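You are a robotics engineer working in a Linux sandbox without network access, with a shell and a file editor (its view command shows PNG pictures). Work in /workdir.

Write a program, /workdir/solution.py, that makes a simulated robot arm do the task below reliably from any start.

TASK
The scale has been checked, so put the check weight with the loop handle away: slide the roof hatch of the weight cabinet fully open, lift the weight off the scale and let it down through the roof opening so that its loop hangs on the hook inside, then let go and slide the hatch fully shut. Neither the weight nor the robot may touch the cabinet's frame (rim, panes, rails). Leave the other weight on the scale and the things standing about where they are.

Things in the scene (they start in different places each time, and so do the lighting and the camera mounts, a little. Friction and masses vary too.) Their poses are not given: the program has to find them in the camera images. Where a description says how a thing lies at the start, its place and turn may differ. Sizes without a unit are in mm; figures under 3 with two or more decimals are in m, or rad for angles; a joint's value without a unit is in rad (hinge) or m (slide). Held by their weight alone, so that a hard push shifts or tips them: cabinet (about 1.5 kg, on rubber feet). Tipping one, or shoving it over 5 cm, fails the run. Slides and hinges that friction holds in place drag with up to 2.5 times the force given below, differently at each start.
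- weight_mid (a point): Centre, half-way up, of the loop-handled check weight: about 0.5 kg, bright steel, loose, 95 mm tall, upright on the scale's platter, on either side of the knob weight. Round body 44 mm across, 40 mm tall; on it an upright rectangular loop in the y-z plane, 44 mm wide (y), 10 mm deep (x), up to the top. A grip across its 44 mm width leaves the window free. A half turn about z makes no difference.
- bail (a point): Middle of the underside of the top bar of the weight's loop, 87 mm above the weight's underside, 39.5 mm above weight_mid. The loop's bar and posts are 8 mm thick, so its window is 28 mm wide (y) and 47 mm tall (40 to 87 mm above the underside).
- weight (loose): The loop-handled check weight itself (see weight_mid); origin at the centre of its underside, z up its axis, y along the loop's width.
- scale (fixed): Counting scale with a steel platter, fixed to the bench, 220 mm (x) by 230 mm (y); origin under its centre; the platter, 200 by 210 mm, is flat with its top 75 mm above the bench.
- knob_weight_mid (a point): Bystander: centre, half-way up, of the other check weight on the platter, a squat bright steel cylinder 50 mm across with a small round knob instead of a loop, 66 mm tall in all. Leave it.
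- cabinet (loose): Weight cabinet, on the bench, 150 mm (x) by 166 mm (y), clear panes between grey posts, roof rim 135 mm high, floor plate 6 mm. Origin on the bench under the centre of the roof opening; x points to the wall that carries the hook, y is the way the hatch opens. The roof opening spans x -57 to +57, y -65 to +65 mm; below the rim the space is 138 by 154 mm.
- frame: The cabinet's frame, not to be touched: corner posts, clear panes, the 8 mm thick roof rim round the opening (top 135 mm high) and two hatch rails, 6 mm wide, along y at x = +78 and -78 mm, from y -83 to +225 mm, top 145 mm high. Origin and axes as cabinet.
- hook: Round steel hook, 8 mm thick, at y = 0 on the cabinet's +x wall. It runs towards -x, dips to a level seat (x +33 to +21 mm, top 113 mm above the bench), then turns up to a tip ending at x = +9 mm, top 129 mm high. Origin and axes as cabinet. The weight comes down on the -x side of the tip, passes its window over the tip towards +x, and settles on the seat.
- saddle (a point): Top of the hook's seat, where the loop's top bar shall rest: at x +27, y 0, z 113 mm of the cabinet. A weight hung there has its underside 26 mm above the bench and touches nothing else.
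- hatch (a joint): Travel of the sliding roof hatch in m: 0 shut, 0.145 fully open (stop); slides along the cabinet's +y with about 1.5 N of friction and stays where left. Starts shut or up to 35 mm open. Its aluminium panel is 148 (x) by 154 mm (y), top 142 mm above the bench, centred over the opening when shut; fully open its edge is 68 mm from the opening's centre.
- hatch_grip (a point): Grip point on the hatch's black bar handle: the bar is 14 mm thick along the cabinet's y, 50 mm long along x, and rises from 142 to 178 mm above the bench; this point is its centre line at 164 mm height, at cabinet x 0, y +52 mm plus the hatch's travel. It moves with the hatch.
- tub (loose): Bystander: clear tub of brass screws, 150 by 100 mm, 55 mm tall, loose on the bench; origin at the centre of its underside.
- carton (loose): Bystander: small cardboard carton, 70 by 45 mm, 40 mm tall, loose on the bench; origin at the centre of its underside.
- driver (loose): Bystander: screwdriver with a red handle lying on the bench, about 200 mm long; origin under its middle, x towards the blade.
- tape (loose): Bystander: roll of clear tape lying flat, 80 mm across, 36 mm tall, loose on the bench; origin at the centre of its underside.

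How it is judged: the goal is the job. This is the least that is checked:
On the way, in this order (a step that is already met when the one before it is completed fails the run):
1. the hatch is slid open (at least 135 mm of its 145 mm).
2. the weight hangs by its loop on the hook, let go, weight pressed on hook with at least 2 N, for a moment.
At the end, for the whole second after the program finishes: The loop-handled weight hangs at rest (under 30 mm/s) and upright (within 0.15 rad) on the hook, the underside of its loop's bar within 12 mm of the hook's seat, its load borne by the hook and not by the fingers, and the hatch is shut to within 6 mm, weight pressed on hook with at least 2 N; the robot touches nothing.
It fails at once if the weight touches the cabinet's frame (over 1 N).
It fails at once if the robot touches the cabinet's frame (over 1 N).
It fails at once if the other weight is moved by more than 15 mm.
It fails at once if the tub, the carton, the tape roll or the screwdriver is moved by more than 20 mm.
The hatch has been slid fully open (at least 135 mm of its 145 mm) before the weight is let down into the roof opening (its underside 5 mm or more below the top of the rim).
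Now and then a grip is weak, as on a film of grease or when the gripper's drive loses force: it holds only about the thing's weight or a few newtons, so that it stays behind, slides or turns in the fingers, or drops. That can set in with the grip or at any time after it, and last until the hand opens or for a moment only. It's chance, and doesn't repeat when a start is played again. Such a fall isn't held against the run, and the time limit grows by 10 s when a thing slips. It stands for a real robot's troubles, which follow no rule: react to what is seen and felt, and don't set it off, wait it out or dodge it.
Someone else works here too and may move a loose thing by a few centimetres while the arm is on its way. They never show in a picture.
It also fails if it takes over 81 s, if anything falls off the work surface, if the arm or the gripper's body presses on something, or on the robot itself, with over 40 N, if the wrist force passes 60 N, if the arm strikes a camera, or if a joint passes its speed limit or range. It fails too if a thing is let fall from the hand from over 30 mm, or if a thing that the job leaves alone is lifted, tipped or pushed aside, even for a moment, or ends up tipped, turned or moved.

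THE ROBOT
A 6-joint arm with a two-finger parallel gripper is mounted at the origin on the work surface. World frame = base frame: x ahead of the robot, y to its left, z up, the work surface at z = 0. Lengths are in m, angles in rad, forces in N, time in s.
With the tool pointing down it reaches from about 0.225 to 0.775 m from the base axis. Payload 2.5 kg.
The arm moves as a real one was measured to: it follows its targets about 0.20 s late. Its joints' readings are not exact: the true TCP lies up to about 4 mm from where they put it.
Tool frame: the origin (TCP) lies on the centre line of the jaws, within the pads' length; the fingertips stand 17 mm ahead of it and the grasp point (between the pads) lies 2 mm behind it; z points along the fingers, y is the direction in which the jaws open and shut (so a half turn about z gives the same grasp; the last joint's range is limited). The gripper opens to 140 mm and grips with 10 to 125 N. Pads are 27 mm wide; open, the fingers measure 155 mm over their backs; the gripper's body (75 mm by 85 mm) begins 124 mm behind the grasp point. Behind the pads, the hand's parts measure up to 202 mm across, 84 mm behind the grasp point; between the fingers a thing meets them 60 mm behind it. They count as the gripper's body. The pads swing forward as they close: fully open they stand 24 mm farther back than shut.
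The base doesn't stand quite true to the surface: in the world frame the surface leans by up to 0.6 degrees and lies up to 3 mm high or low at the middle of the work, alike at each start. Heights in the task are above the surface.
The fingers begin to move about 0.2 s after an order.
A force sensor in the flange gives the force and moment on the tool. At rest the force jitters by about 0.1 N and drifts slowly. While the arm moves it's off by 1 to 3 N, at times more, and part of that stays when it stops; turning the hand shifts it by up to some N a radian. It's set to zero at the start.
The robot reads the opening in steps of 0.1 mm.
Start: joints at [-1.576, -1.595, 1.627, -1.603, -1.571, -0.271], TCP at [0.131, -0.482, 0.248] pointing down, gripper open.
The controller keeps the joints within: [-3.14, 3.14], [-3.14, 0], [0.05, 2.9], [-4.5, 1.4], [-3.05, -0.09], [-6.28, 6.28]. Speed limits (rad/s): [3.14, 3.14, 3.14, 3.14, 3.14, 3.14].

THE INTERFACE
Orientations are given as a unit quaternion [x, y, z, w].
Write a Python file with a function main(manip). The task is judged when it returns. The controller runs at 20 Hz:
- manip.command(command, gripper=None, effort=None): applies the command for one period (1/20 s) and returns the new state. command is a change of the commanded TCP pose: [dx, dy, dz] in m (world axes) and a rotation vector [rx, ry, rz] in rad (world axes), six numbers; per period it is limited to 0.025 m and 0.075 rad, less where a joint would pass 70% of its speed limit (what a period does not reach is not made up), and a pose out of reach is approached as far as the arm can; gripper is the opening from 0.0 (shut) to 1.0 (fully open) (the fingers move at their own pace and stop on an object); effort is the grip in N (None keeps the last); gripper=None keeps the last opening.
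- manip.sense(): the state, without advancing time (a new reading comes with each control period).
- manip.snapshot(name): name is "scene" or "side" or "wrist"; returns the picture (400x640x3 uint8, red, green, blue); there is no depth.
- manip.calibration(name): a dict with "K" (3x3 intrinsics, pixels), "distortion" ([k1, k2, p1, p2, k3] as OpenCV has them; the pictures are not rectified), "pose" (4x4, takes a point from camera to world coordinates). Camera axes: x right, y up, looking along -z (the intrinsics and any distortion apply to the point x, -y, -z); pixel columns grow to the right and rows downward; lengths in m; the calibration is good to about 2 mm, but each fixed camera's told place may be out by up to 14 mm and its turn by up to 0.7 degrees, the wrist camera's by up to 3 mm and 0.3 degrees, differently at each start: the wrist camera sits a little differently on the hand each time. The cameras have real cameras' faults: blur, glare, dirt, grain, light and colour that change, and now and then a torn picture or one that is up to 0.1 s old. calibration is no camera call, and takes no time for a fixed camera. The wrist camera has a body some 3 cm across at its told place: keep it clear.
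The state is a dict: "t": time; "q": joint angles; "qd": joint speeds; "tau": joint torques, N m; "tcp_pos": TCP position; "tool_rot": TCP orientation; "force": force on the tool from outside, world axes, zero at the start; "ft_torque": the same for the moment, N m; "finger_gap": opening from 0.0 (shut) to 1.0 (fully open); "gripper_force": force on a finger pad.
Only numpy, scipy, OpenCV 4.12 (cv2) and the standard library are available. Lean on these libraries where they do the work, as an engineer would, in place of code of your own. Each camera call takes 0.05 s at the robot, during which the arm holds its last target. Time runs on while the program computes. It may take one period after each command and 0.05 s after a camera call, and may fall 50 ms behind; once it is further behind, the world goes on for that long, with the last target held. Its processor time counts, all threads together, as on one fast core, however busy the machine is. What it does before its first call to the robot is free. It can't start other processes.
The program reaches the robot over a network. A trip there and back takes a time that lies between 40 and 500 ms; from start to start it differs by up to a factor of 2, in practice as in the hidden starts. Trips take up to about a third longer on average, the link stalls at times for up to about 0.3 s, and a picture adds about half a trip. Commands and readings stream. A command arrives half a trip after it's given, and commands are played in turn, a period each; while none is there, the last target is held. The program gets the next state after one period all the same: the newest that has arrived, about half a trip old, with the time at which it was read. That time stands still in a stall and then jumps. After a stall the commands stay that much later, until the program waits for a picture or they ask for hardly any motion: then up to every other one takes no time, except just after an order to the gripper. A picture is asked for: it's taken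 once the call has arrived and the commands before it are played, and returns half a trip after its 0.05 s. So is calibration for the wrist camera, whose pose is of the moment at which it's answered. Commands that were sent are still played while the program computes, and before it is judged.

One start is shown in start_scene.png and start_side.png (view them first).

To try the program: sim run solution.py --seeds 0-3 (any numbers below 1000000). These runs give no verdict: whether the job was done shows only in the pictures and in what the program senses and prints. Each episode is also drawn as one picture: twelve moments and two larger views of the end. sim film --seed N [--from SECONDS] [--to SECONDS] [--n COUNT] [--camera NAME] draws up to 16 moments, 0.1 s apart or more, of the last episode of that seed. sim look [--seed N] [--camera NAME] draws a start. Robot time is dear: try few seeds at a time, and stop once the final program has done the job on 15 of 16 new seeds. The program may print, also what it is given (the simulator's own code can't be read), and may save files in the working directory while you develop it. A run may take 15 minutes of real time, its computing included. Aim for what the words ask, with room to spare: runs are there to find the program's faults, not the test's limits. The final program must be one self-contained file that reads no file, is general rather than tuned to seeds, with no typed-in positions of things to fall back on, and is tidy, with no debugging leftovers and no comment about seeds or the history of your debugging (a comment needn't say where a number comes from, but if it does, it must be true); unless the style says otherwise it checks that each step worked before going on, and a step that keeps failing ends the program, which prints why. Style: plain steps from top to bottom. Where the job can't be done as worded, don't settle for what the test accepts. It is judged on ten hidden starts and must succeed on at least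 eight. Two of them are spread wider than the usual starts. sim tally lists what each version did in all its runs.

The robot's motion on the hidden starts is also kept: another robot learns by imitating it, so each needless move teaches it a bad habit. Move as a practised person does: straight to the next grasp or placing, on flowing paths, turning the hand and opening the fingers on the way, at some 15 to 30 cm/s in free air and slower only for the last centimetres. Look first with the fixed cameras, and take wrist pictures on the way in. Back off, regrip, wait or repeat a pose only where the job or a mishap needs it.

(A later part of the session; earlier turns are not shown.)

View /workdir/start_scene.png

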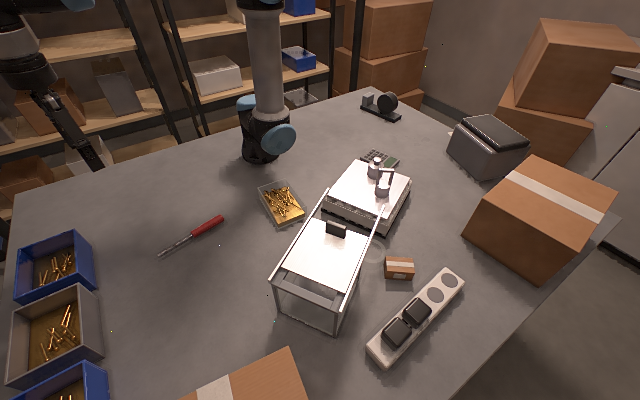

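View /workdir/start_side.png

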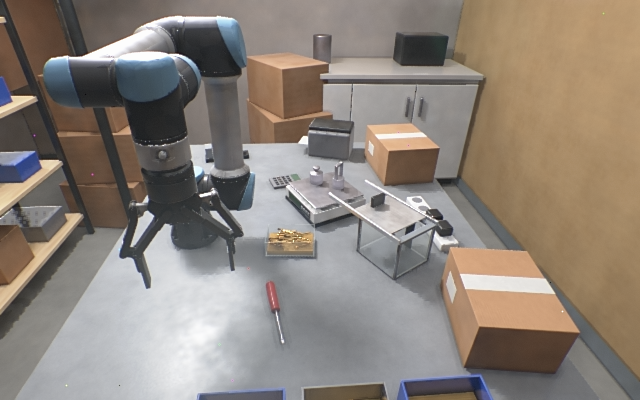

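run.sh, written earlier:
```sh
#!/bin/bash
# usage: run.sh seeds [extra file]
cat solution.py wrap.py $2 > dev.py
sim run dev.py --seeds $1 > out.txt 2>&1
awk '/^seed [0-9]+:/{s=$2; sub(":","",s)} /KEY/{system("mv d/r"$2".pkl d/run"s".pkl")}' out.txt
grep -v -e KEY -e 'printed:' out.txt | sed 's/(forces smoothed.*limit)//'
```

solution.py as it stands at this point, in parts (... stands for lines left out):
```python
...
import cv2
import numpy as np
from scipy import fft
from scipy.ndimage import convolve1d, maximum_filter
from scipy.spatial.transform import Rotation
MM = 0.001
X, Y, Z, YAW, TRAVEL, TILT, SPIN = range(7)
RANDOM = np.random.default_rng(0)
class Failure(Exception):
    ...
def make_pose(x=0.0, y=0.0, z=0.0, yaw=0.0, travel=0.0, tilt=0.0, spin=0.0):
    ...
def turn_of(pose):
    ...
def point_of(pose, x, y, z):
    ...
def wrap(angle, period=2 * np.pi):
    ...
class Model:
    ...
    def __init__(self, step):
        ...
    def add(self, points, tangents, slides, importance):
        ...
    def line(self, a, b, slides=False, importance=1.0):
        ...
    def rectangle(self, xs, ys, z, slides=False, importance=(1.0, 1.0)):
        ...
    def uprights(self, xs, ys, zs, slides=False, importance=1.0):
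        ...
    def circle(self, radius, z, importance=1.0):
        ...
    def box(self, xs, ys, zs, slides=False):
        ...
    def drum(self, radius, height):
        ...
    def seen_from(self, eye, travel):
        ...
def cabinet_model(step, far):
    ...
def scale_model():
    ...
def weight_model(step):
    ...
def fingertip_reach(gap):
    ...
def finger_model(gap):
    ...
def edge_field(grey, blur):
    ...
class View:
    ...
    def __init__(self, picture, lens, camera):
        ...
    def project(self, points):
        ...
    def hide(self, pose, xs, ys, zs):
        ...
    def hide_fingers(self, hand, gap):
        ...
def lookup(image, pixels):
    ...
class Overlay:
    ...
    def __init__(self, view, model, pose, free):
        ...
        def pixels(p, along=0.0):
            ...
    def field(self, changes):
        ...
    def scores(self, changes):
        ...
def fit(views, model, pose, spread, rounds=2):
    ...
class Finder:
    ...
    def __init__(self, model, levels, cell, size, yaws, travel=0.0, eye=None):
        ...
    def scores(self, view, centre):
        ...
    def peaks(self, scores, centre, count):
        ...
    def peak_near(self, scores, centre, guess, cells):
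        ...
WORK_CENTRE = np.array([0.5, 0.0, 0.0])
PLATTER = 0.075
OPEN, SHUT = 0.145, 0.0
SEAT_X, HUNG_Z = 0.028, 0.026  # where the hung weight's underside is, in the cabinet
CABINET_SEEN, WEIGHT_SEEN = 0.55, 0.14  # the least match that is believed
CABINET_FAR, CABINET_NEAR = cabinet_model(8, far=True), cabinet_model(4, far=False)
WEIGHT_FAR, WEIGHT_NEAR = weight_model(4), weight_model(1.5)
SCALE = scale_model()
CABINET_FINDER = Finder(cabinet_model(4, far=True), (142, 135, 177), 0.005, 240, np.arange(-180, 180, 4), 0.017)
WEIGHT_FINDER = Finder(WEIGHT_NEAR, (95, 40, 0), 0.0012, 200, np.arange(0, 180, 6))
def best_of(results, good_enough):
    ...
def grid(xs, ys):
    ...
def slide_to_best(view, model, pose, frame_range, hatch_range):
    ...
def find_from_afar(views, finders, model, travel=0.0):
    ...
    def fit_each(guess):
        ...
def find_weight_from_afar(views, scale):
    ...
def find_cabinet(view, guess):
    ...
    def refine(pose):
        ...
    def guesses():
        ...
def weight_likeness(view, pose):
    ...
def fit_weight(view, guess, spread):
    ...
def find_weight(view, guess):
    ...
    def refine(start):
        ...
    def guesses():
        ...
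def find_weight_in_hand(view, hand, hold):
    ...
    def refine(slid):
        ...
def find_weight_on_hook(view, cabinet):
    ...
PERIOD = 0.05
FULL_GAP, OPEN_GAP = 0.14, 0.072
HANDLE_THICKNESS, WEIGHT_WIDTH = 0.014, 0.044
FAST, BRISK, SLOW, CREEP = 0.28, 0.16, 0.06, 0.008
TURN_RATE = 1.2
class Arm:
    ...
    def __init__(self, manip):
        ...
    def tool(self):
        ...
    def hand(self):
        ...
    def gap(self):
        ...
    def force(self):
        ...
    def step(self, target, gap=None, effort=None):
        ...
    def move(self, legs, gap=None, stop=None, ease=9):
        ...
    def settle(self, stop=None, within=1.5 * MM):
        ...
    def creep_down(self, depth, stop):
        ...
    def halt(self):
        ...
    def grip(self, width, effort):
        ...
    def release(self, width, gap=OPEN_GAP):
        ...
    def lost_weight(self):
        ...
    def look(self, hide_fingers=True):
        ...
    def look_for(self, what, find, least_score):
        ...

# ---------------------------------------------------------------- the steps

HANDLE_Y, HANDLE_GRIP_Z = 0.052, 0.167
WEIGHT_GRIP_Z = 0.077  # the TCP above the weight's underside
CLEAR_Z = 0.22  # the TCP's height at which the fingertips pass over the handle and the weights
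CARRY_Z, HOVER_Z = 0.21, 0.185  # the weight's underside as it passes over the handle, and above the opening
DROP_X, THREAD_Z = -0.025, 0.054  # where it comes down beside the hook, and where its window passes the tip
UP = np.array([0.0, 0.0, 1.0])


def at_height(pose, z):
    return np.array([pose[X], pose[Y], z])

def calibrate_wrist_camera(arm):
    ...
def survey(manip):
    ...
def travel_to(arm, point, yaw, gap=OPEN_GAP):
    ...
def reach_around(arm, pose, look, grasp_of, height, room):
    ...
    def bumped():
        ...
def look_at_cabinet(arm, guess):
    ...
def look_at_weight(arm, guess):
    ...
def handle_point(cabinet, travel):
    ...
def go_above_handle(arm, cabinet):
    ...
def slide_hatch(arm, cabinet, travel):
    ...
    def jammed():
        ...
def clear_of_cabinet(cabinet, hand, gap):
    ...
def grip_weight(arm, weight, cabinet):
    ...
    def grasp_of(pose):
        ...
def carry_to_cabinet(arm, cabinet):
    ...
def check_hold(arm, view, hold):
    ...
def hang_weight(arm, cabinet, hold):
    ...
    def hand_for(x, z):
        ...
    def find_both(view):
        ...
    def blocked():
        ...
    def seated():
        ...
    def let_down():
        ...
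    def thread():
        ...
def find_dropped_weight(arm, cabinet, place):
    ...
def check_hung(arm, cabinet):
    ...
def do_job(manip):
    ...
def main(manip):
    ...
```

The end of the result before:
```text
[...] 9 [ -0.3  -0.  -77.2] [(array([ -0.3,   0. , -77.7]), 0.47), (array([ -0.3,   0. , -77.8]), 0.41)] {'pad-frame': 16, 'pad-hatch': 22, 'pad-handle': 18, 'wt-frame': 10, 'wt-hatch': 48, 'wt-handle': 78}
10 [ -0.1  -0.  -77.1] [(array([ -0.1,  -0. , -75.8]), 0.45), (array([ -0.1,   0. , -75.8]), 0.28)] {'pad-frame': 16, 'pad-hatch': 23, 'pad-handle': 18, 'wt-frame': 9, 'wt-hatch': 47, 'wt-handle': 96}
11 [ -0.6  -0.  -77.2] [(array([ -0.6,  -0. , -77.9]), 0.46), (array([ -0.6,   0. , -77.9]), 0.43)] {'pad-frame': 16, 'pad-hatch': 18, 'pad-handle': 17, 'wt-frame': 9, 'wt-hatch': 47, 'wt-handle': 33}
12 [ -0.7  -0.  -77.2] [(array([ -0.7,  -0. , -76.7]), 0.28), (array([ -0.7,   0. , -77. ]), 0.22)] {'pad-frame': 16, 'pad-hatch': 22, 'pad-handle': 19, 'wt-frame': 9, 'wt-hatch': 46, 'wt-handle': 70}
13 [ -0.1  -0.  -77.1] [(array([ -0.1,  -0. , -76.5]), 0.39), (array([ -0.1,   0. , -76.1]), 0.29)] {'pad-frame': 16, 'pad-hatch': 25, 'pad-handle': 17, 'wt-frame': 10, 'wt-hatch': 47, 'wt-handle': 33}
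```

```bash
cd /workdir; sed -i '/print("DBG/d; s/DROP_X, THREAD_Z = -0.025/DROP_X, THREAD_Z = -0.023/' solution.py; sed -n '/^# -* finding things/,$p' solution.py; awk 'length>120{print FILENAME": "FNR": "length}' solution.py; python3 -m pyflakes solution.py
```

```bash
cd /workdir; sed -i 's/^_PLAN=.*/_PLAN={9066065:(72,5),9169416:(40,1),9103162:(90,5)}/' inj.py; ./run.sh 1,2,5 inj.py | cut -c1-150 | grep -v -e afar -e find_cabinet
```

```text
# ---------------------------------------------------------------- finding things

WORK_CENTRE = np.array([0.5, 0.0, 0.0])
PLATTER = 0.075
OPEN, SHUT = 0.145, 0.0
SEAT_X, HUNG_Z = 0.028, 0.026  # where the hung weight's underside is, in the cabinet
CABINET_SEEN, WEIGHT_SEEN = 0.55, 0.14  # the least match that is believed
CABINET_FAR, CABINET_NEAR = cabinet_model(8, far=True), cabinet_model(4, far=False)
WEIGHT_FAR, WEIGHT_NEAR = weight_model(4), weight_model(1.5)
SCALE = scale_model()
CABINET_FINDER = Finder(cabinet_model(4, far=True), (142, 135, 177), 0.005, 240, np.arange(-180, 180, 4), 0.017)
WEIGHT_FINDER = Finder(WEIGHT_NEAR, (95, 40, 0), 0.0012, 200, np.arange(0, 180, 6))


def best_of(results, good_enough):
    """The best (pose, score) of a lazy sequence, which is left as soon as one is good enough."""
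    best = None, 0.0
    for result in results:
        best = max(best, result, key=lambda r: r[1])
        if best[1] > good_enough:
            break
    return best


def grid(xs, ys):
    return np.stack(np.meshgrid(xs, ys), -1).reshape(-1, 2)


def slide_to_best(view, model, pose, frame_range, hatch_range):
    """Slide the cabinet's frame and its hatch along the rails, each by itself, to the best match."""
    along = turn_of(pose)[:2, 1]
    frame, hatch = grid(np.arange(-frame_range, frame_range + 1e-6, MM), np.arange(-hatch_range, hatch_range + 1e-6, MM)).T
    changes = np.c_[np.outer(frame, along), np.clip(hatch - frame, SHUT - pose[TRAVEL], OPEN - pose[TRAVEL])]
    pose = pose.copy()
    pose[[X, Y, TRAVEL]] += changes[Overlay(view, model, pose, [X, Y, TRAVEL]).scores(changes).argmax()]
    return pose


def find_from_afar(views, finders, model, travel=0.0):
    """A thing's pose in each fixed camera. They disagree by centimetres, so each is fitted by itself."""
    maps = [finder.scores(view, WORK_CENTRE) for finder, view in zip(finders, views)]
    joint = sum(maximum_filter(scores, (1, 7, 7)) + 0.2 * scores for scores in maps)
    spread = make_pose(0.005, 0.005, yaw=0.03, travel=0.012 if travel else 0.0)

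    def fit_each(guess):
        fits = []
        for finder, view, scores in zip(finders, views, maps):
            start = finder.peak_near(scores, WORK_CENTRE, guess, 4)
            start[TRAVEL] = travel
            fits.append(fit([view], model, start, spread))
        return np.array([pose for pose, _ in fits]), np.mean([score for _, score in fits])

    guesses = [guess for guess in finders[0].peaks(joint, WORK_CENTRE, 20) if 0.2 < np.hypot(*guess[:2]) < 0.85]
    return best_of(map(fit_each, guesses[:12]), 0.45)


def find_weight_from_afar(views, scale):
    """The likeliest place and turn of the loop weight on the platter."""
    steps = np.arange(-0.045, 0.046, 0.003)
    shifts = grid(steps, steps) @ turn_of(scale)[:2, :2].T
    guesses = []
    for yaw in np.radians(np.arange(0, 180, 20)):
        for x, y in grid((-0.045, 0.045), (-0.045, 0.045)):
            pose = make_pose(*point_of(scale, x, y, PLATTER), yaw)
            overlays = [Overlay(view, WEIGHT_FAR, pose, [X, Y]) for view in views]
            scores = sum(overlay.scores(shifts) / overlay.whole for overlay in overlays)
            pose[:2] += shifts[scores.argmax()]
            guesses.append((pose, scores.max()))
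    guesses.sort(key=lambda guess: -guess[1])
    return best_of((fit(views, WEIGHT_FAR, pose, make_pose(0.003, 0.003, yaw=0.15)) for pose, _ in guesses[:4]), 1)[0]


def find_cabinet(view, guess):
    """The cabinet in a wrist picture, within some centimetres of a guess."""
    def refine(pose):
        pose[TRAVEL] = guess[TRAVEL]
        pose, _ = fit([view], CABINET_NEAR, pose, make_pose(0.002, 0.002, 0.003, 0.008), 1)
        pose = slide_to_best(view, CABINET_NEAR, pose, 0.02, 0.02)
        return fit([view], CABINET_NEAR, pose, make_pose(0.001, 0.001, 0.002, 0.004, 0.001))

    def guesses():
        yield guess.copy()
        centre = point_of(guess, 0, 0.06, 0)
        for turns in (np.arange(-6, 7, 1.5), np.arange(-30, 31, 2)):
            finder = Finder(CABINET_NEAR, (142, 135, 177), 0.003, 160, np.degrees(guess[YAW]) + turns, guess[TRAVEL])
            yield from finder.peaks(finder.scores(view, centre), centre, 2)

    return best_of(map(refine, guesses()), 0.68)


def weight_likeness(view, pose):
    """How well both the round body and the loop stand out at a pose, over what is seen just beside it."""
    overlay = Overlay(view, WEIGHT_NEAR, pose, [X, Y])
    beside = np.linspace(0.0015, 0.006, 24) * np.exp(2.4j * np.arange(24))
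    field = overlay.field(np.vstack([[0, 0], np.c_[beside.real, beside.imag]]))
    match = np.maximum(2 * (field * overlay.across).sum(2) - np.linalg.norm(field, axis=2), 0)
    gain = (match[0] - match[1:].mean(0)) * overlay.importance
    body = overlay.rows[:, Z] < 0.0401
    parts = [max(gain[part].sum(), 0) / (overlay.importance[part].sum() + 1e-6) for part in (body, ~body)]
    return float(np.sqrt(np.prod(parts)) * min(1, overlay.importance.sum() / overlay.whole / 0.7))


def fit_weight(view, guess, spread):
    pose, _ = fit([view], WEIGHT_NEAR, guess, spread)
    return pose, weight_likeness(view, pose)


def find_weight(view, guess):
    """The upright weight in a wrist picture, within 12 cm of a guess and at its height."""
    def refine(start):
        pose, score = fit_weight(view, start, make_pose(0.001, 0.001, yaw=0.05))
        return pose, score - 0.4 * max(np.linalg.norm((pose - guess)[:2]) - 0.05, 0)

    def guesses():
        yield guess
        yield from WEIGHT_FINDER.peaks(WEIGHT_FINDER.scores(view, guess[:3]), guess[:3], 10)

    return best_of(map(refine, guesses()), 0.2)


def find_weight_in_hand(view, hand, hold):
    """The weight between the pads, where it may have slid down."""
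    def refine(slid):
        guess = make_pose(*point_of(hand, *hold - [0, 0, slid]), hand[YAW])
        return fit_weight(view, guess, make_pose(z=0.002, yaw=0.003, tilt=0.02 if slid else 0.0))

    return best_of(map(refine, np.arange(0, 0.036, 0.004)), 0.27)


def find_weight_on_hook(view, cabinet):
    guesses = (make_pose(*point_of(cabinet, SEAT_X, y, HUNG_Z), cabinet[YAW] + turn)
               for turn in (0, -0.2, 0.2) for y in (0, -0.005, 0.005))
    return best_of((fit_weight(view, pose, make_pose(0.002, 0.002, yaw=0.07)) for pose in guesses), 0.2)


# ---------------------------------------------------------------- the arm

PERIOD = 0.05
FULL_GAP, OPEN_GAP = 0.14, 0.072
HANDLE_THICKNESS, WEIGHT_WIDTH = 0.014, 0.044
FAST, BRISK, SLOW, CREEP = 0.28, 0.16, 0.06, 0.008
TURN_RATE = 1.2


class Arm:
    """Moves the hand, which points down, and takes pictures."""

    def __init__(self, manip):
        self.manip = manip
        self.state = manip.sense()
        self.target = self.hand
        self.lens = manip.calibration("wrist")
        self.mount = np.linalg.inv(self.tool()) @ self.lens["pose"]

    def tool(self):
        matrix = np.eye(4)
        matrix[:3, :3] = Rotation.from_quat(self.state["tool_rot"]).as_matrix()
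        matrix[:3, 3] = self.state["tcp_pos"]
        return matrix

    @property
    def hand(self):
        """The TCP's pose, with x towards the wrist camera and z up."""
        tool = self.tool()
        return make_pose(*tool[:3, 3], np.arctan2(tool[1, 0], tool[0, 0]))

    @property
    def gap(self):
        return self.state["finger_gap"] * FULL_GAP

    @property
    def force(self):
        return np.array(self.state["force"])

    def step(self, target, gap=None, effort=None):
        change = target - self.target
        opening = None if gap is None else gap / FULL_GAP
        self.state = self.manip.command([*change[:3], 0, 0, wrap(change[YAW])], opening, effort)
        self.target = target

    def move(self, legs, gap=None, stop=None, ease=9):
        """One flowing move through (point, yaw, speed) legs. Returns False if stop() ended it early."""
        poses, times = [self.target], [0.0]
        for point, yaw, speed in legs:
            turn = wrap(yaw - poses[-1][YAW])
            times.append(times[-1] + max(np.linalg.norm(point - poses[-1][:3]) / speed, abs(turn) / TURN_RATE, 1e-3))
            poses.append(make_pose(*point, poses[-1][YAW] + turn))
        ticks = np.arange(1 - ease // 2, times[-1] / PERIOD + ease // 2 + 1) * PERIOD
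        path = np.array([np.interp(ticks, times, column) for column in np.array(poses).T]).T
        window = np.hanning(ease + 2)[1:-1]
        for pose in convolve1d(path, window / window.sum(), axis=0, mode="nearest"):
            self.step(pose, gap)
            gap = None
            if stop and stop():
                return False
        return True

    def settle(self, stop=None, within=1.5 * MM):
        """Let the arm catch up with its target. Returns False if stop() came first."""
        for _ in range(14):
            miss = self.hand - self.target
            if np.linalg.norm(miss[:3]) < within and abs(wrap(miss[YAW])) < 0.01:
                return True
            self.step(self.target)
            if stop and stop():
                return False
        if np.linalg.norm(self.state["qd"]) < 0.02 and np.linalg.norm(miss[:3]) > 2 * within:
            self.target = self.hand  # the controller cut a command short, as at the edge of the reach
        return True

    def creep_down(self, depth, stop):
        """Sink slowly, and only while fresh readings come in. Returns whether stop() came within that depth."""
        floor, last_time = self.target[Z] - depth, None
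        while self.target[Z] > floor:
            fresh, last_time = self.state["t"] != last_time, self.state["t"]
            self.step(self.target - make_pose(z=CREEP * PERIOD * fresh))
            if stop():
                return True
        return False

    def halt(self):
        """Take back what the arm has not yet followed of its commands."""
        goal = self.hand
        for share in np.linspace(0, 1, 2 + int(np.linalg.norm((goal - self.target)[:3]) / 0.02))[1:]:
            self.step(self.target + share * make_pose(*(goal - self.target)[:3]))

    def grip(self, width, effort):
        """Close the fingers. Returns whether they met something of about that width."""
        self.step(self.target, 0.0, effort)
        for tick in range(30):
            before = self.gap
            self.step(self.target)
            if tick > 4 and abs(self.gap - before) < 0.3 * MM and self.gap < width + 0.008:
                break
        return abs(self.gap - width) < 0.004

    def release(self, width, gap=OPEN_GAP):
        """Open the fingers and wait until they are clear of a thing of that width."""
        for _ in range(30):
            self.step(self.target, gap)
            if self.gap > width + 0.01:
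                return
        raise Failure("the fingers do not open")

    def lost_weight(self):
        return self.gap < WEIGHT_WIDTH - 0.006

    def look(self, hide_fingers=True):
        picture = self.manip.snapshot("wrist")
        self.state = self.manip.sense()
        view = View(picture, self.lens, self.tool() @ self.mount)
        if hide_fingers:
            view.hide_fingers(self.hand, self.gap)
        return view

    def look_for(self, what, find, least_score):
        """A pose from a wrist picture, with further pictures if one is spoilt."""
        for _ in range(3):
            pose, score = find(self.look())
            if score >= least_score:
                return pose
        raise Failure(f"cannot see {what} (best match {score:.2f})")


# ---------------------------------------------------------------- the steps

HANDLE_Y, HANDLE_GRIP_Z = 0.052, 0.167
WEIGHT_GRIP_Z = 0.077  # the TCP above the weight's underside
CLEAR_Z = 0.22  # the TCP's height at which the fingertips pass over the handle and the weights
CARRY_Z, HOVER_Z = 0.21, 0.185  # the weight's underside as it passes over the handle, and above the opening
DROP_X, THREAD_Z = -0.023, 0.054  # where it comes down beside the hook, and where its window passes the tip
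UP = np.array([0.0, 0.0, 1.0])


def at_height(pose, z):
    return np.array([pose[X], pose[Y], z])


def calibrate_wrist_camera(arm):
    """Correct the camera's told place by where it sees the fingertips."""
    model, spread = finger_model(arm.gap), make_pose(0.002, 0.002, 0.002, 0.002)
    for _ in range(3):
        view = arm.look(hide_fingers=False)
        pose, score = best_of((fit([view], model, arm.hand, spread, 3) for _ in range(4)), 1)
        if score > 0.55:
            arm.mount[:3, 3] -= arm.tool()[:3, :3].T @ (pose - arm.hand)[:3]
            return
    print("The fingertips are not clear in the wrist picture: the camera's told place is used.")


def survey(manip):
    """Rough poses of the cabinet and the weight from the fixed cameras."""
    lenses = {name: manip.calibration(name) for name in ("scene", "side")}
    for _ in range(3):
        views = [View(manip.snapshot(name), lens, lens["pose"]) for name, lens in lenses.items()]
        cabinets, cabinet_score = find_from_afar(views, [CABINET_FINDER] * 2, CABINET_FAR, travel=0.017)
        finders = [Finder(SCALE, (0, 12, 55, 75), 0.005, 240, np.arange(-90, 90, 5), eye=view.camera[:3, 3] - WORK_CENTRE)
                   for view in views]
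        scales, scale_score = find_from_afar(views, finders, SCALE)
        if min(cabinet_score, scale_score) > 0.35:
            scale = scales.mean(0)
            for view, seen in zip(views, scales):
                view.camera[:3, 3] += (scale - seen)[:3]
            return cabinets.mean(0), find_weight_from_afar(views, scale)
    raise Failure(f"the fixed cameras do not show the cabinet ({cabinet_score:.2f}) and the scale ({scale_score:.2f})")


def travel_to(arm, point, yaw, gap=OPEN_GAP):
    """Rise clear of whatever is between the fingers, go to a point and come to rest."""
    legs = [(point, yaw, FAST)]
    if arm.hand[Z] < CLEAR_Z - 0.025:
        legs.insert(0, (at_height(arm.target, CLEAR_Z), arm.target[YAW], FAST))
    arm.move(legs, gap)
    arm.settle()


def reach_around(arm, pose, look, grasp_of, height, room):
    """Bring the open fingers round a thing, following it if it has been moved. Returns its pose.

    height is how far above the grasp the fingertips clear the thing, room its play between them.
    """
    rest = arm.force

    def bumped():
        return arm.force[Z] - rest[Z] > 6

    for _ in range(4):
        point, yaw = grasp_of(pose)
        sideways = abs((point - arm.target[:3]) @ turn_of(arm.target)[:, Y])
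        legs = [(point, yaw, 0.11)]
        if sideways > room or abs(wrap(yaw - arm.target[YAW])) > 0.25 or arm.target[Z] > point[Z] + height:
            legs.insert(0, (point + height * UP, yaw, BRISK))
            if arm.target[Z] < point[Z] + height - 0.01:
                legs.insert(0, (at_height(arm.target, point[Z] + height), arm.target[YAW], BRISK))
        if not (arm.move(legs, stop=bumped, ease=7) and arm.settle(bumped, within=2 * MM)):
            print("The fingers met something on their way down.")
            arm.halt()
            arm.move([(at_height(arm.target, point[Z] + height + 0.01), yaw, BRISK)], ease=5)
            arm.settle()
        seen = look(pose)
        point, yaw = grasp_of(seen)
        miss = point - arm.target[:3]
        if np.linalg.norm(miss[:2]) < 0.004 and abs(miss[Z]) < 0.01 and abs(wrap(yaw - arm.target[YAW])) < 0.08:
            return seen
        pose = seen
    raise Failure("cannot get the fingers into place")


def look_at_cabinet(arm, guess):
    return arm.look_for("the cabinet", lambda view: find_cabinet(view, guess), CABINET_SEEN)


def look_at_weight(arm, guess):
    return arm.look_for("the weight", lambda view: find_weight(view, guess), WEIGHT_SEEN)


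def handle_point(cabinet, travel):
    return point_of(cabinet, 0, HANDLE_Y + travel, HANDLE_GRIP_Z)


def go_above_handle(arm, cabinet):
    """Stop just above the handle; with the hatch open, a little short of it so that the hook is in view."""
    travel_to(arm, handle_point(cabinet, min(cabinet[TRAVEL], OPEN - 0.024)) + 0.04 * UP, cabinet[YAW])


def slide_hatch(arm, cabinet, travel):
    """From above the handle: grip it, slide the hatch to one of its stops and let go. Returns the cabinet's pose."""
    way = 1 if travel == OPEN else -1

    def jammed():
        return way * (rest - arm.force) @ turn_of(cabinet)[:, Y] > 10

    for _ in range(4):
        cabinet = reach_around(arm, cabinet, lambda guess: look_at_cabinet(arm, guess),
                               lambda pose: (handle_point(pose, pose[TRAVEL]), pose[YAW]), height=0.04, room=0.024)
        rest = arm.force
        if arm.grip(HANDLE_THICKNESS, 12):
            # The fingers give a little, so the hand goes just past the stop.
            along = turn_of(cabinet)[:, Y]
            end = arm.target[:3] + along * ((handle_point(cabinet, travel) - arm.target[:3]) @ along)
            legs = [(end - way * 0.004 * along, arm.target[YAW], BRISK), (end + way * 0.0015 * along, arm.target[YAW], 0.03)]
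            if not (arm.move(legs, stop=jammed) and arm.settle(jammed, within=MM)):
                arm.halt()
            cabinet[TRAVEL] = np.clip((arm.hand - cabinet)[:3] @ along - HANDLE_Y, SHUT, OPEN)
        arm.step(arm.target, OPEN_GAP)
        cabinet = look_at_cabinet(arm, cabinet)
        arm.release(HANDLE_THICKNESS)
        print(f"The hatch stands at {cabinet[TRAVEL] / MM:.1f} mm.")
        if abs(cabinet[TRAVEL] - travel) < 0.004:
            return cabinet
    raise Failure("the hatch does not go to its stop")


def clear_of_cabinet(cabinet, hand, gap):
    """Whether the open fingers can come straight down to a pose without meeting the cabinet's roof."""
    outline = [(0.0135, gap / 2 + 0.0075, -0.017), (0.016, gap / 2 + 0.02, 0.04), (0.02, gap / 2 + 0.033, 0.06)]
    points = np.array([point_of(hand, x, y, z) for half_x, half_y, z in outline
                       for x in (-half_x, 0, half_x) for y in np.linspace(-half_y, half_y, 15)])
    points = (points - cabinet[:3]) @ turn_of(cabinet)
    for (low, high), slides in CABINET_NEAR.boxes:
        shifted = points - [0, cabinet[TRAVEL] * slides, 0]
        if ((shifted[:, :2] > low[:2] - 0.002).all(1) & (shifted < high + 0.002).all(1)).any():
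            return False
    return True


def grip_weight(arm, weight, cabinet):
    """Go to the weight and grip it across its loop. Returns its place in the hand."""
    def grasp_of(pose):
        return point_of(pose, 0, 0, WEIGHT_GRIP_Z), yaw + wrap(pose[YAW] - yaw, np.pi)

    for _ in range(3):
        yaw = cabinet[YAW] + wrap(weight[YAW] - cabinet[YAW], np.pi)
        grasp = make_pose(*point_of(weight, 0, 0, WEIGHT_GRIP_Z), yaw)
        gap = next((gap for gap in (OPEN_GAP, 0.062, 0.054) if clear_of_cabinet(cabinet, grasp, gap)), None)
        if gap is None:
            raise Failure("the weight stands too close to the cabinet's frame to be gripped")
        # From a little behind it, the fingers do not hide the weight.
        travel_to(arm, at_height(point_of(grasp, -0.012, 0, 0), max(grasp[Z] + 0.065, CLEAR_Z - 0.008)), yaw, gap)
        weight = reach_around(arm, look_at_weight(arm, weight), lambda guess: look_at_weight(arm, guess),
                              grasp_of, height=0.048, room=(gap - WEIGHT_WIDTH) / 2 - 0.005)
        if arm.grip(WEIGHT_WIDTH, 20):
            return (weight - arm.hand)[:3] @ turn_of(arm.hand) * [1, 0, 1]
        print(f"The fingers closed to {arm.gap / MM:.1f} mm, which is not the loop's width.")
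        arm.release(gap - 0.012, gap)
    raise Failure("cannot grip the weight")


def carry_to_cabinet(arm, cabinet):
    """Lift the weight clear and bring it above the roof opening. Returns False if it is lost."""
    start, top = arm.target, cabinet[Z] + CARRY_Z + WEIGHT_GRIP_Z
    hover = point_of(cabinet, DROP_X, 0, HOVER_Z + WEIGHT_GRIP_Z)
    lifted = at_height(start, max(top - 0.03, start[Z] + 0.03))
    ahead, turn = (hover - lifted) * [1, 1, 0], wrap(cabinet[YAW] - start[YAW])
    legs = [(start[:3] + 0.01 * UP, start[YAW], 0.08)]
    if np.linalg.norm(ahead) < 0.07:  # it fell inside the cabinet: come out beside the hook
        legs += [(at_height(hover, start[Z] + 0.015), cabinet[YAW], SLOW), (hover, cabinet[YAW], BRISK)]
    else:
        share = min(0.06 / np.linalg.norm(ahead), 0.4)
        legs += [(lifted, start[YAW], FAST),
                 (at_height(lifted + share * ahead, top), start[YAW] + share * turn, FAST),
                 (at_height(hover - share * ahead, top), cabinet[YAW] - share * turn, FAST),
                 (hover, cabinet[YAW], BRISK)]
    return arm.move(legs, stop=arm.lost_weight) and arm.settle(arm.lost_weight)


def check_hold(arm, view, hold):
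    """The weight's place in the hand, brought up to date if the picture shows that it has slid."""
    weight, score = find_weight_in_hand(view, arm.hand, hold)
    if score < WEIGHT_SEEN:
        return hold
    view.hide(weight, (-0.022, 0.022), (-0.024, 0.024), (0, 0.04))
    view.hide(weight, (-0.007, 0.007), (-0.024, 0.024), (0.04, 0.095))
    seen = (point_of(weight, 0, 0, 0.06) - 0.06 * UP - arm.hand[:3]) @ turn_of(arm.hand)
    if hold[Z] - seen[Z] < 0.005:
        return hold
    print(f"The weight has slid {(hold - seen)[Z] / MM:.0f} mm in the fingers.")
    return seen


def hang_weight(arm, cabinet, hold):
    """From above the opening: let the weight down and seat it on the hook, unless it is lost first."""
    def hand_for(x, z):
        return point_of(cabinet, x - hold[X], 0, z - hold[Z])

    def find_both(view):
        nonlocal hold
        hold = check_hold(arm, view, hold)
        return find_cabinet(view, cabinet)

    def blocked():
        push = arm.force - rest
        return arm.lost_weight() or push[Z] > 7 or np.hypot(push[X], push[Y]) > 6

    def seated():
        return arm.lost_weight() or arm.force[Z] - rest[Z] > 3.5

    def let_down():
        return arm.move([(hand_for(DROP_X, HOVER_Z - 0.02), yaw, BRISK), (hand_for(DROP_X, THREAD_Z + 0.015), yaw, BRISK),
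                         (hand_for(DROP_X, THREAD_Z), yaw, SLOW)], stop=blocked, ease=7)

    def thread():
        return arm.move([(hand_for(DROP_X, THREAD_Z), yaw, SLOW), (hand_for(SEAT_X, THREAD_Z), yaw, 0.08),
                         (hand_for(SEAT_X, HUNG_Z + 0.003), yaw, SLOW)], stop=blocked, ease=5)

    for _ in range(3):
        for _ in range(3):  # a cabinet that seems to have moved gets a second look
            before, cabinet = cabinet, arm.look_for("the cabinet", find_both, CABINET_SEEN)
            if np.linalg.norm((cabinet - before)[:3]) < 0.006:
                break
        if cabinet[TRAVEL] < OPEN - 0.008:
            raise Failure("the hatch is no longer fully open")
        yaw, rest = cabinet[YAW], arm.force
        threaded = False
        if let_down():
            hold = check_hold(arm, arm.look(), hold)
            threaded = thread() and arm.creep_down(0.016, seated)
        arm.halt()
        x, _, z = (arm.target - cabinet)[:3] @ turn_of(cabinet) + hold
        if threaded or arm.lost_weight():
            return cabinet
        print("The weight does not go onto the hook: backing out.")
        z = max(z, THREAD_Z)
        legs = [(hand_for(x, z), yaw, SLOW), (hand_for(DROP_X, z), yaw, SLOW), (hand_for(DROP_X, HOVER_Z), yaw, BRISK)]
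        if not (arm.move(legs, stop=arm.lost_weight, ease=5) and arm.settle(arm.lost_weight)):
            return cabinet
    raise Failure("the weight does not go onto the hook")


def find_dropped_weight(arm, cabinet, place):
    """Look down on where the weight fell. It may stand on the bench, the scale or the hatch, or hang."""
    for aside in (-0.02, -0.07, 0.04):
        lookout = make_pose(place[X], place[Y], max(arm.target[Z], CLEAR_Z + 0.03), arm.target[YAW])
        travel_to(arm, point_of(lookout, aside, 0, 0), lookout[YAW])
        view = arm.look()
        guesses = (make_pose(*at_height(place, cabinet[Z] + level)) for level in (0.003, HUNG_Z, PLATTER, 0.142))
        weight, score = best_of((find_weight(view, guess) for guess in guesses), 1)
        if score > WEIGHT_SEEN + 0.04:
            return weight
    raise Failure("the weight fell and is not to be seen standing upright")


def check_hung(arm, cabinet):
    """From above the handle: the cabinet's pose, and whether the weight is seen hanging on the hook."""
    for _ in range(3):
        view = arm.look()
        seen, score = find_cabinet(view, cabinet)
        if score > CABINET_SEEN:
            cabinet = seen
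            if find_weight_on_hook(view, cabinet)[1] > WEIGHT_SEEN:
                return cabinet, True
    return cabinet, False


def do_job(manip):
    arm = Arm(manip)
    calibrate_wrist_camera(arm)
    cabinet, weight = survey(manip)

    go_above_handle(arm, cabinet)
    cabinet = slide_hatch(arm, look_at_cabinet(arm, cabinet), OPEN)

    weight[Z] = cabinet[Z] + PLATTER
    for _ in range(4):
        hold = grip_weight(arm, weight, cabinet)
        if carry_to_cabinet(arm, cabinet):
            cabinet = hang_weight(arm, cabinet, hold)
        if arm.lost_weight():
            print("The weight slipped out of the fingers.")
            place = arm.hand
            arm.release(WEIGHT_WIDTH)
        else:
            arm.release(WEIGHT_WIDTH)
            go_above_handle(arm, cabinet)
            cabinet, hung = check_hung(arm, cabinet)
            if hung:
                break
            print("The weight is not seen on the hook.")
            place = cabinet
        weight = find_dropped_weight(arm, cabinet, place)
        if np.linalg.norm(weight[:3] - point_of(cabinet, SEAT_X, 0, HUNG_Z)) < 0.012:
            go_above_handle(arm, cabinet)
            cabinet = look_at_cabinet(arm, cabinet)
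            break
    else:
        raise Failure("the weight keeps slipping")

    slide_hatch(arm, cabinet, SHUT)
    arm.move([(at_height(arm.target, CLEAR_Z), arm.target[YAW], BRISK)])
    arm.settle()


def main(manip):
    try:
        do_job(manip)
        print("Done: the weight hangs on the hook and the hatch is shut.")
    except Failure as failure:
        print(f"Stopped: {failure}.")
solution.py: 357: 123
solution.py: 622: 122
solution.py: 706: 125
solution.py: 804: 122
```

```text
seed 1: ran (35.12 s, 1.23 s of it while the program computed)
  peaks : {'wrist_N': 7.65, 'joint_speed': 0.31}
    The hatch stands at 144.6 mm.
      [9.3] find_weight [582.4 157.2  73.  136.5   0.    0.    0. ] 0.32 cpu 0.06
      [10.5] find_weight [582.7 157.1  73.  136.3   0.    0.    0. ] 0.35 cpu 0.01
      [13.7] find_weight_in_hand [ 587.4 -193.8  183.3  -17.3    0.     0.     0. ] 0.47 cpu 0.02
    INJECT 14.6 [ 585.4 -195.3  169.3]
      [15.1] find_weight_in_hand [ 585.6 -195.4   26.2  -17.2    0.     0.4    0. ] 0.13 cpu 0.13
    The weight slipped out of the fingers.
      [17.0] find_weight [ 582.8 -190.4    0.4  -19.1    0.     0.     0. ] 0.31 cpu 0.02
      [17.1] find_weight [ 586.1 -191.9   23.4  160.7    0.     0.     0. ] 0.20 cpu 0.18
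      [17.2] find_weight [ 631.5 -157.9   72.4   72.8    0.     0.     0. ] 0.13 cpu 0.19
      [17.4] find_weight [ 654.5 -196.5  139.4  162.2    0.     0.     0. ] 0.09 cpu 0.19
      [18.3] find_weight [ 583.5 -190.4    0.4  -19.     0.     0.     0. ] 0.33 cpu 0.02
      [20.1] find_weight [ 583.8 -189.4    0.4  161.1    0.     0.     0. ] 0.18 cpu 0.18
      [22.5] find_weight_in_hand [ 585.3 -195.2  182.3  -16.6    0.     0.     0. ] 0.46 cpu 0.01
      [23.9] find_weight_in_hand [ 585.1 -194.7   54.   -17.2    0.     0.     0. ] 0.31 cpu 0.02
      [28.6] find_weight_on_hook [ 635.9 -210.5   23.9  -17.4    0.     0.     0. ] 0.31 cpu 0.01
    The hatch stands at 0.6 mm.
    Done: the weight hangs on the hook and the hatch is shut.
seed 2: ran (28.76 s, 0.89 s of it while the program computed)
  peaks : {'wrist_N': 14.5, 'joint_speed': 0.2}; upsets: ['cabinet was moved 19 mm at 4.1 s']
    The hatch stands at 144.8 mm.
      [10.9] find_weight [486.1 300.   71.4 155.5   0.    0.    0. ] 0.31 cpu 0.06
      [12.2] find_weight [486.5 300.7  71.4 155.4   0.    0.    0. ] 0.29 cpu 0.02
    INJECT 14.6 [469.3  17.9 283. ]
      [16.4] find_weight_in_hand [ 444.9 -353.3  172.8  -19.6    0.     0.5    0. ] 0.37 cpu 0.03
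    The weight has slid 8 mm in the fingers.
      [17.8] find_weight_in_hand [ 443.6 -355.3   49.8  -19.5    0.     0.     0. ] 0.38 cpu 0.01
      [22.1] find_weight_on_hook [ 492.8 -372.6   21.8  -19.9    0.     0.     0. ] 0.26 cpu 0.01
    The hatch stands at 0.7 mm.
    Done: the weight hangs on the hook and the hatch is shut.
seed 5: ran (36.05 s, 1.75 s of it while the program computed)
  peaks : {'wrist_N': 6.94, 'joint_speed': 0.47}
    The hatch stands at 143.8 mm.
      [9.7] find_weight [525.3 168.7  73.4 105.6   0.    0.    0. ] 0.23 cpu 0.06
      [10.9] find_weight [525.8 168.4  73.4 106.4   0.    0.    0. ] 0.38 cpu 0.02
    The weight slipped out of the fingers.
      [13.5] find_weight [524.1 170.6   1.4 105.6   0.    0.    0. ] 0.14 cpu 0.17
      [13.6] find_weight [525.  167.4  24.4 105.9   0.    0.    0. ] 0.15 cpu 0.17
      [13.6] find_weight [524.9 168.8  73.4 105.4   0.    0.    0. ] 0.24 cpu 0.05
      [13.8] find_weight [523.2 162.8 140.4  98.1   0.    0.    0. ] 0.09 cpu 0.18
      [14.7] find_weight [525.1 167.9  73.4 105.4   0.    0.    0. ] 0.27 cpu 0.01
      [16.0] find_weight [525.1 168.6  73.4 105.3   0.    0.    0. ] 0.39 cpu 0.01
    INJECT 16.6 [525.1 167.9 150.5]
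    The weight slipped out of the fingers.
      [18.6] find_weight [522.2 170.5   1.4 106.3   0.    0.    0. ] 0.14 cpu 0.18
      [18.8] find_weight [523.5 167.2  24.4 105.6   0.    0.    0. ] 0.14 cpu 0.17
      [18.8] find_weight [523.3 168.6  73.4 105.4   0.    0.    0. ] 0.25 cpu 0.05
      [18.9] find_weight [524.  162.4 140.4  97.    0.    0.    0. ] 0.09 cpu 0.17
      [19.9] find_weight [523.6 168.2  73.4 105.5   0.    0.    0. ] 0.30 cpu 0.01
      [21.1] find_weight [523.7 168.6  73.4 105.6   0.    0.    0. ] 0.39 cpu 0.02
      [24.1] find_weight_in_hand [ 615.7 -131.   182.3  -11.5    0.     0.     0. ] 0.35 cpu 0.01
      [25.6] find_weight_in_hand [ 615.4 -133.8   52.9  -10.1    0.     0.1    0. ] 0.21 cpu 0.12
      [29.7] find_weight_on_hook [ 666.2 -144.2   24.1  -12.2    0.     0.     0. ] 0.34 cpu 0.02
    The hatch stands at 0.8 mm.
    Done: the weight hangs on the hook and the hatch is shut.
seed 1 drawn, picture: /workdir/pics/film_45_1.png
seed 2 drawn, picture: /workdir/pics/film_45_2.png
seed 5 drawn, picture: /workdir/pics/film_45_5.png
3 run
```

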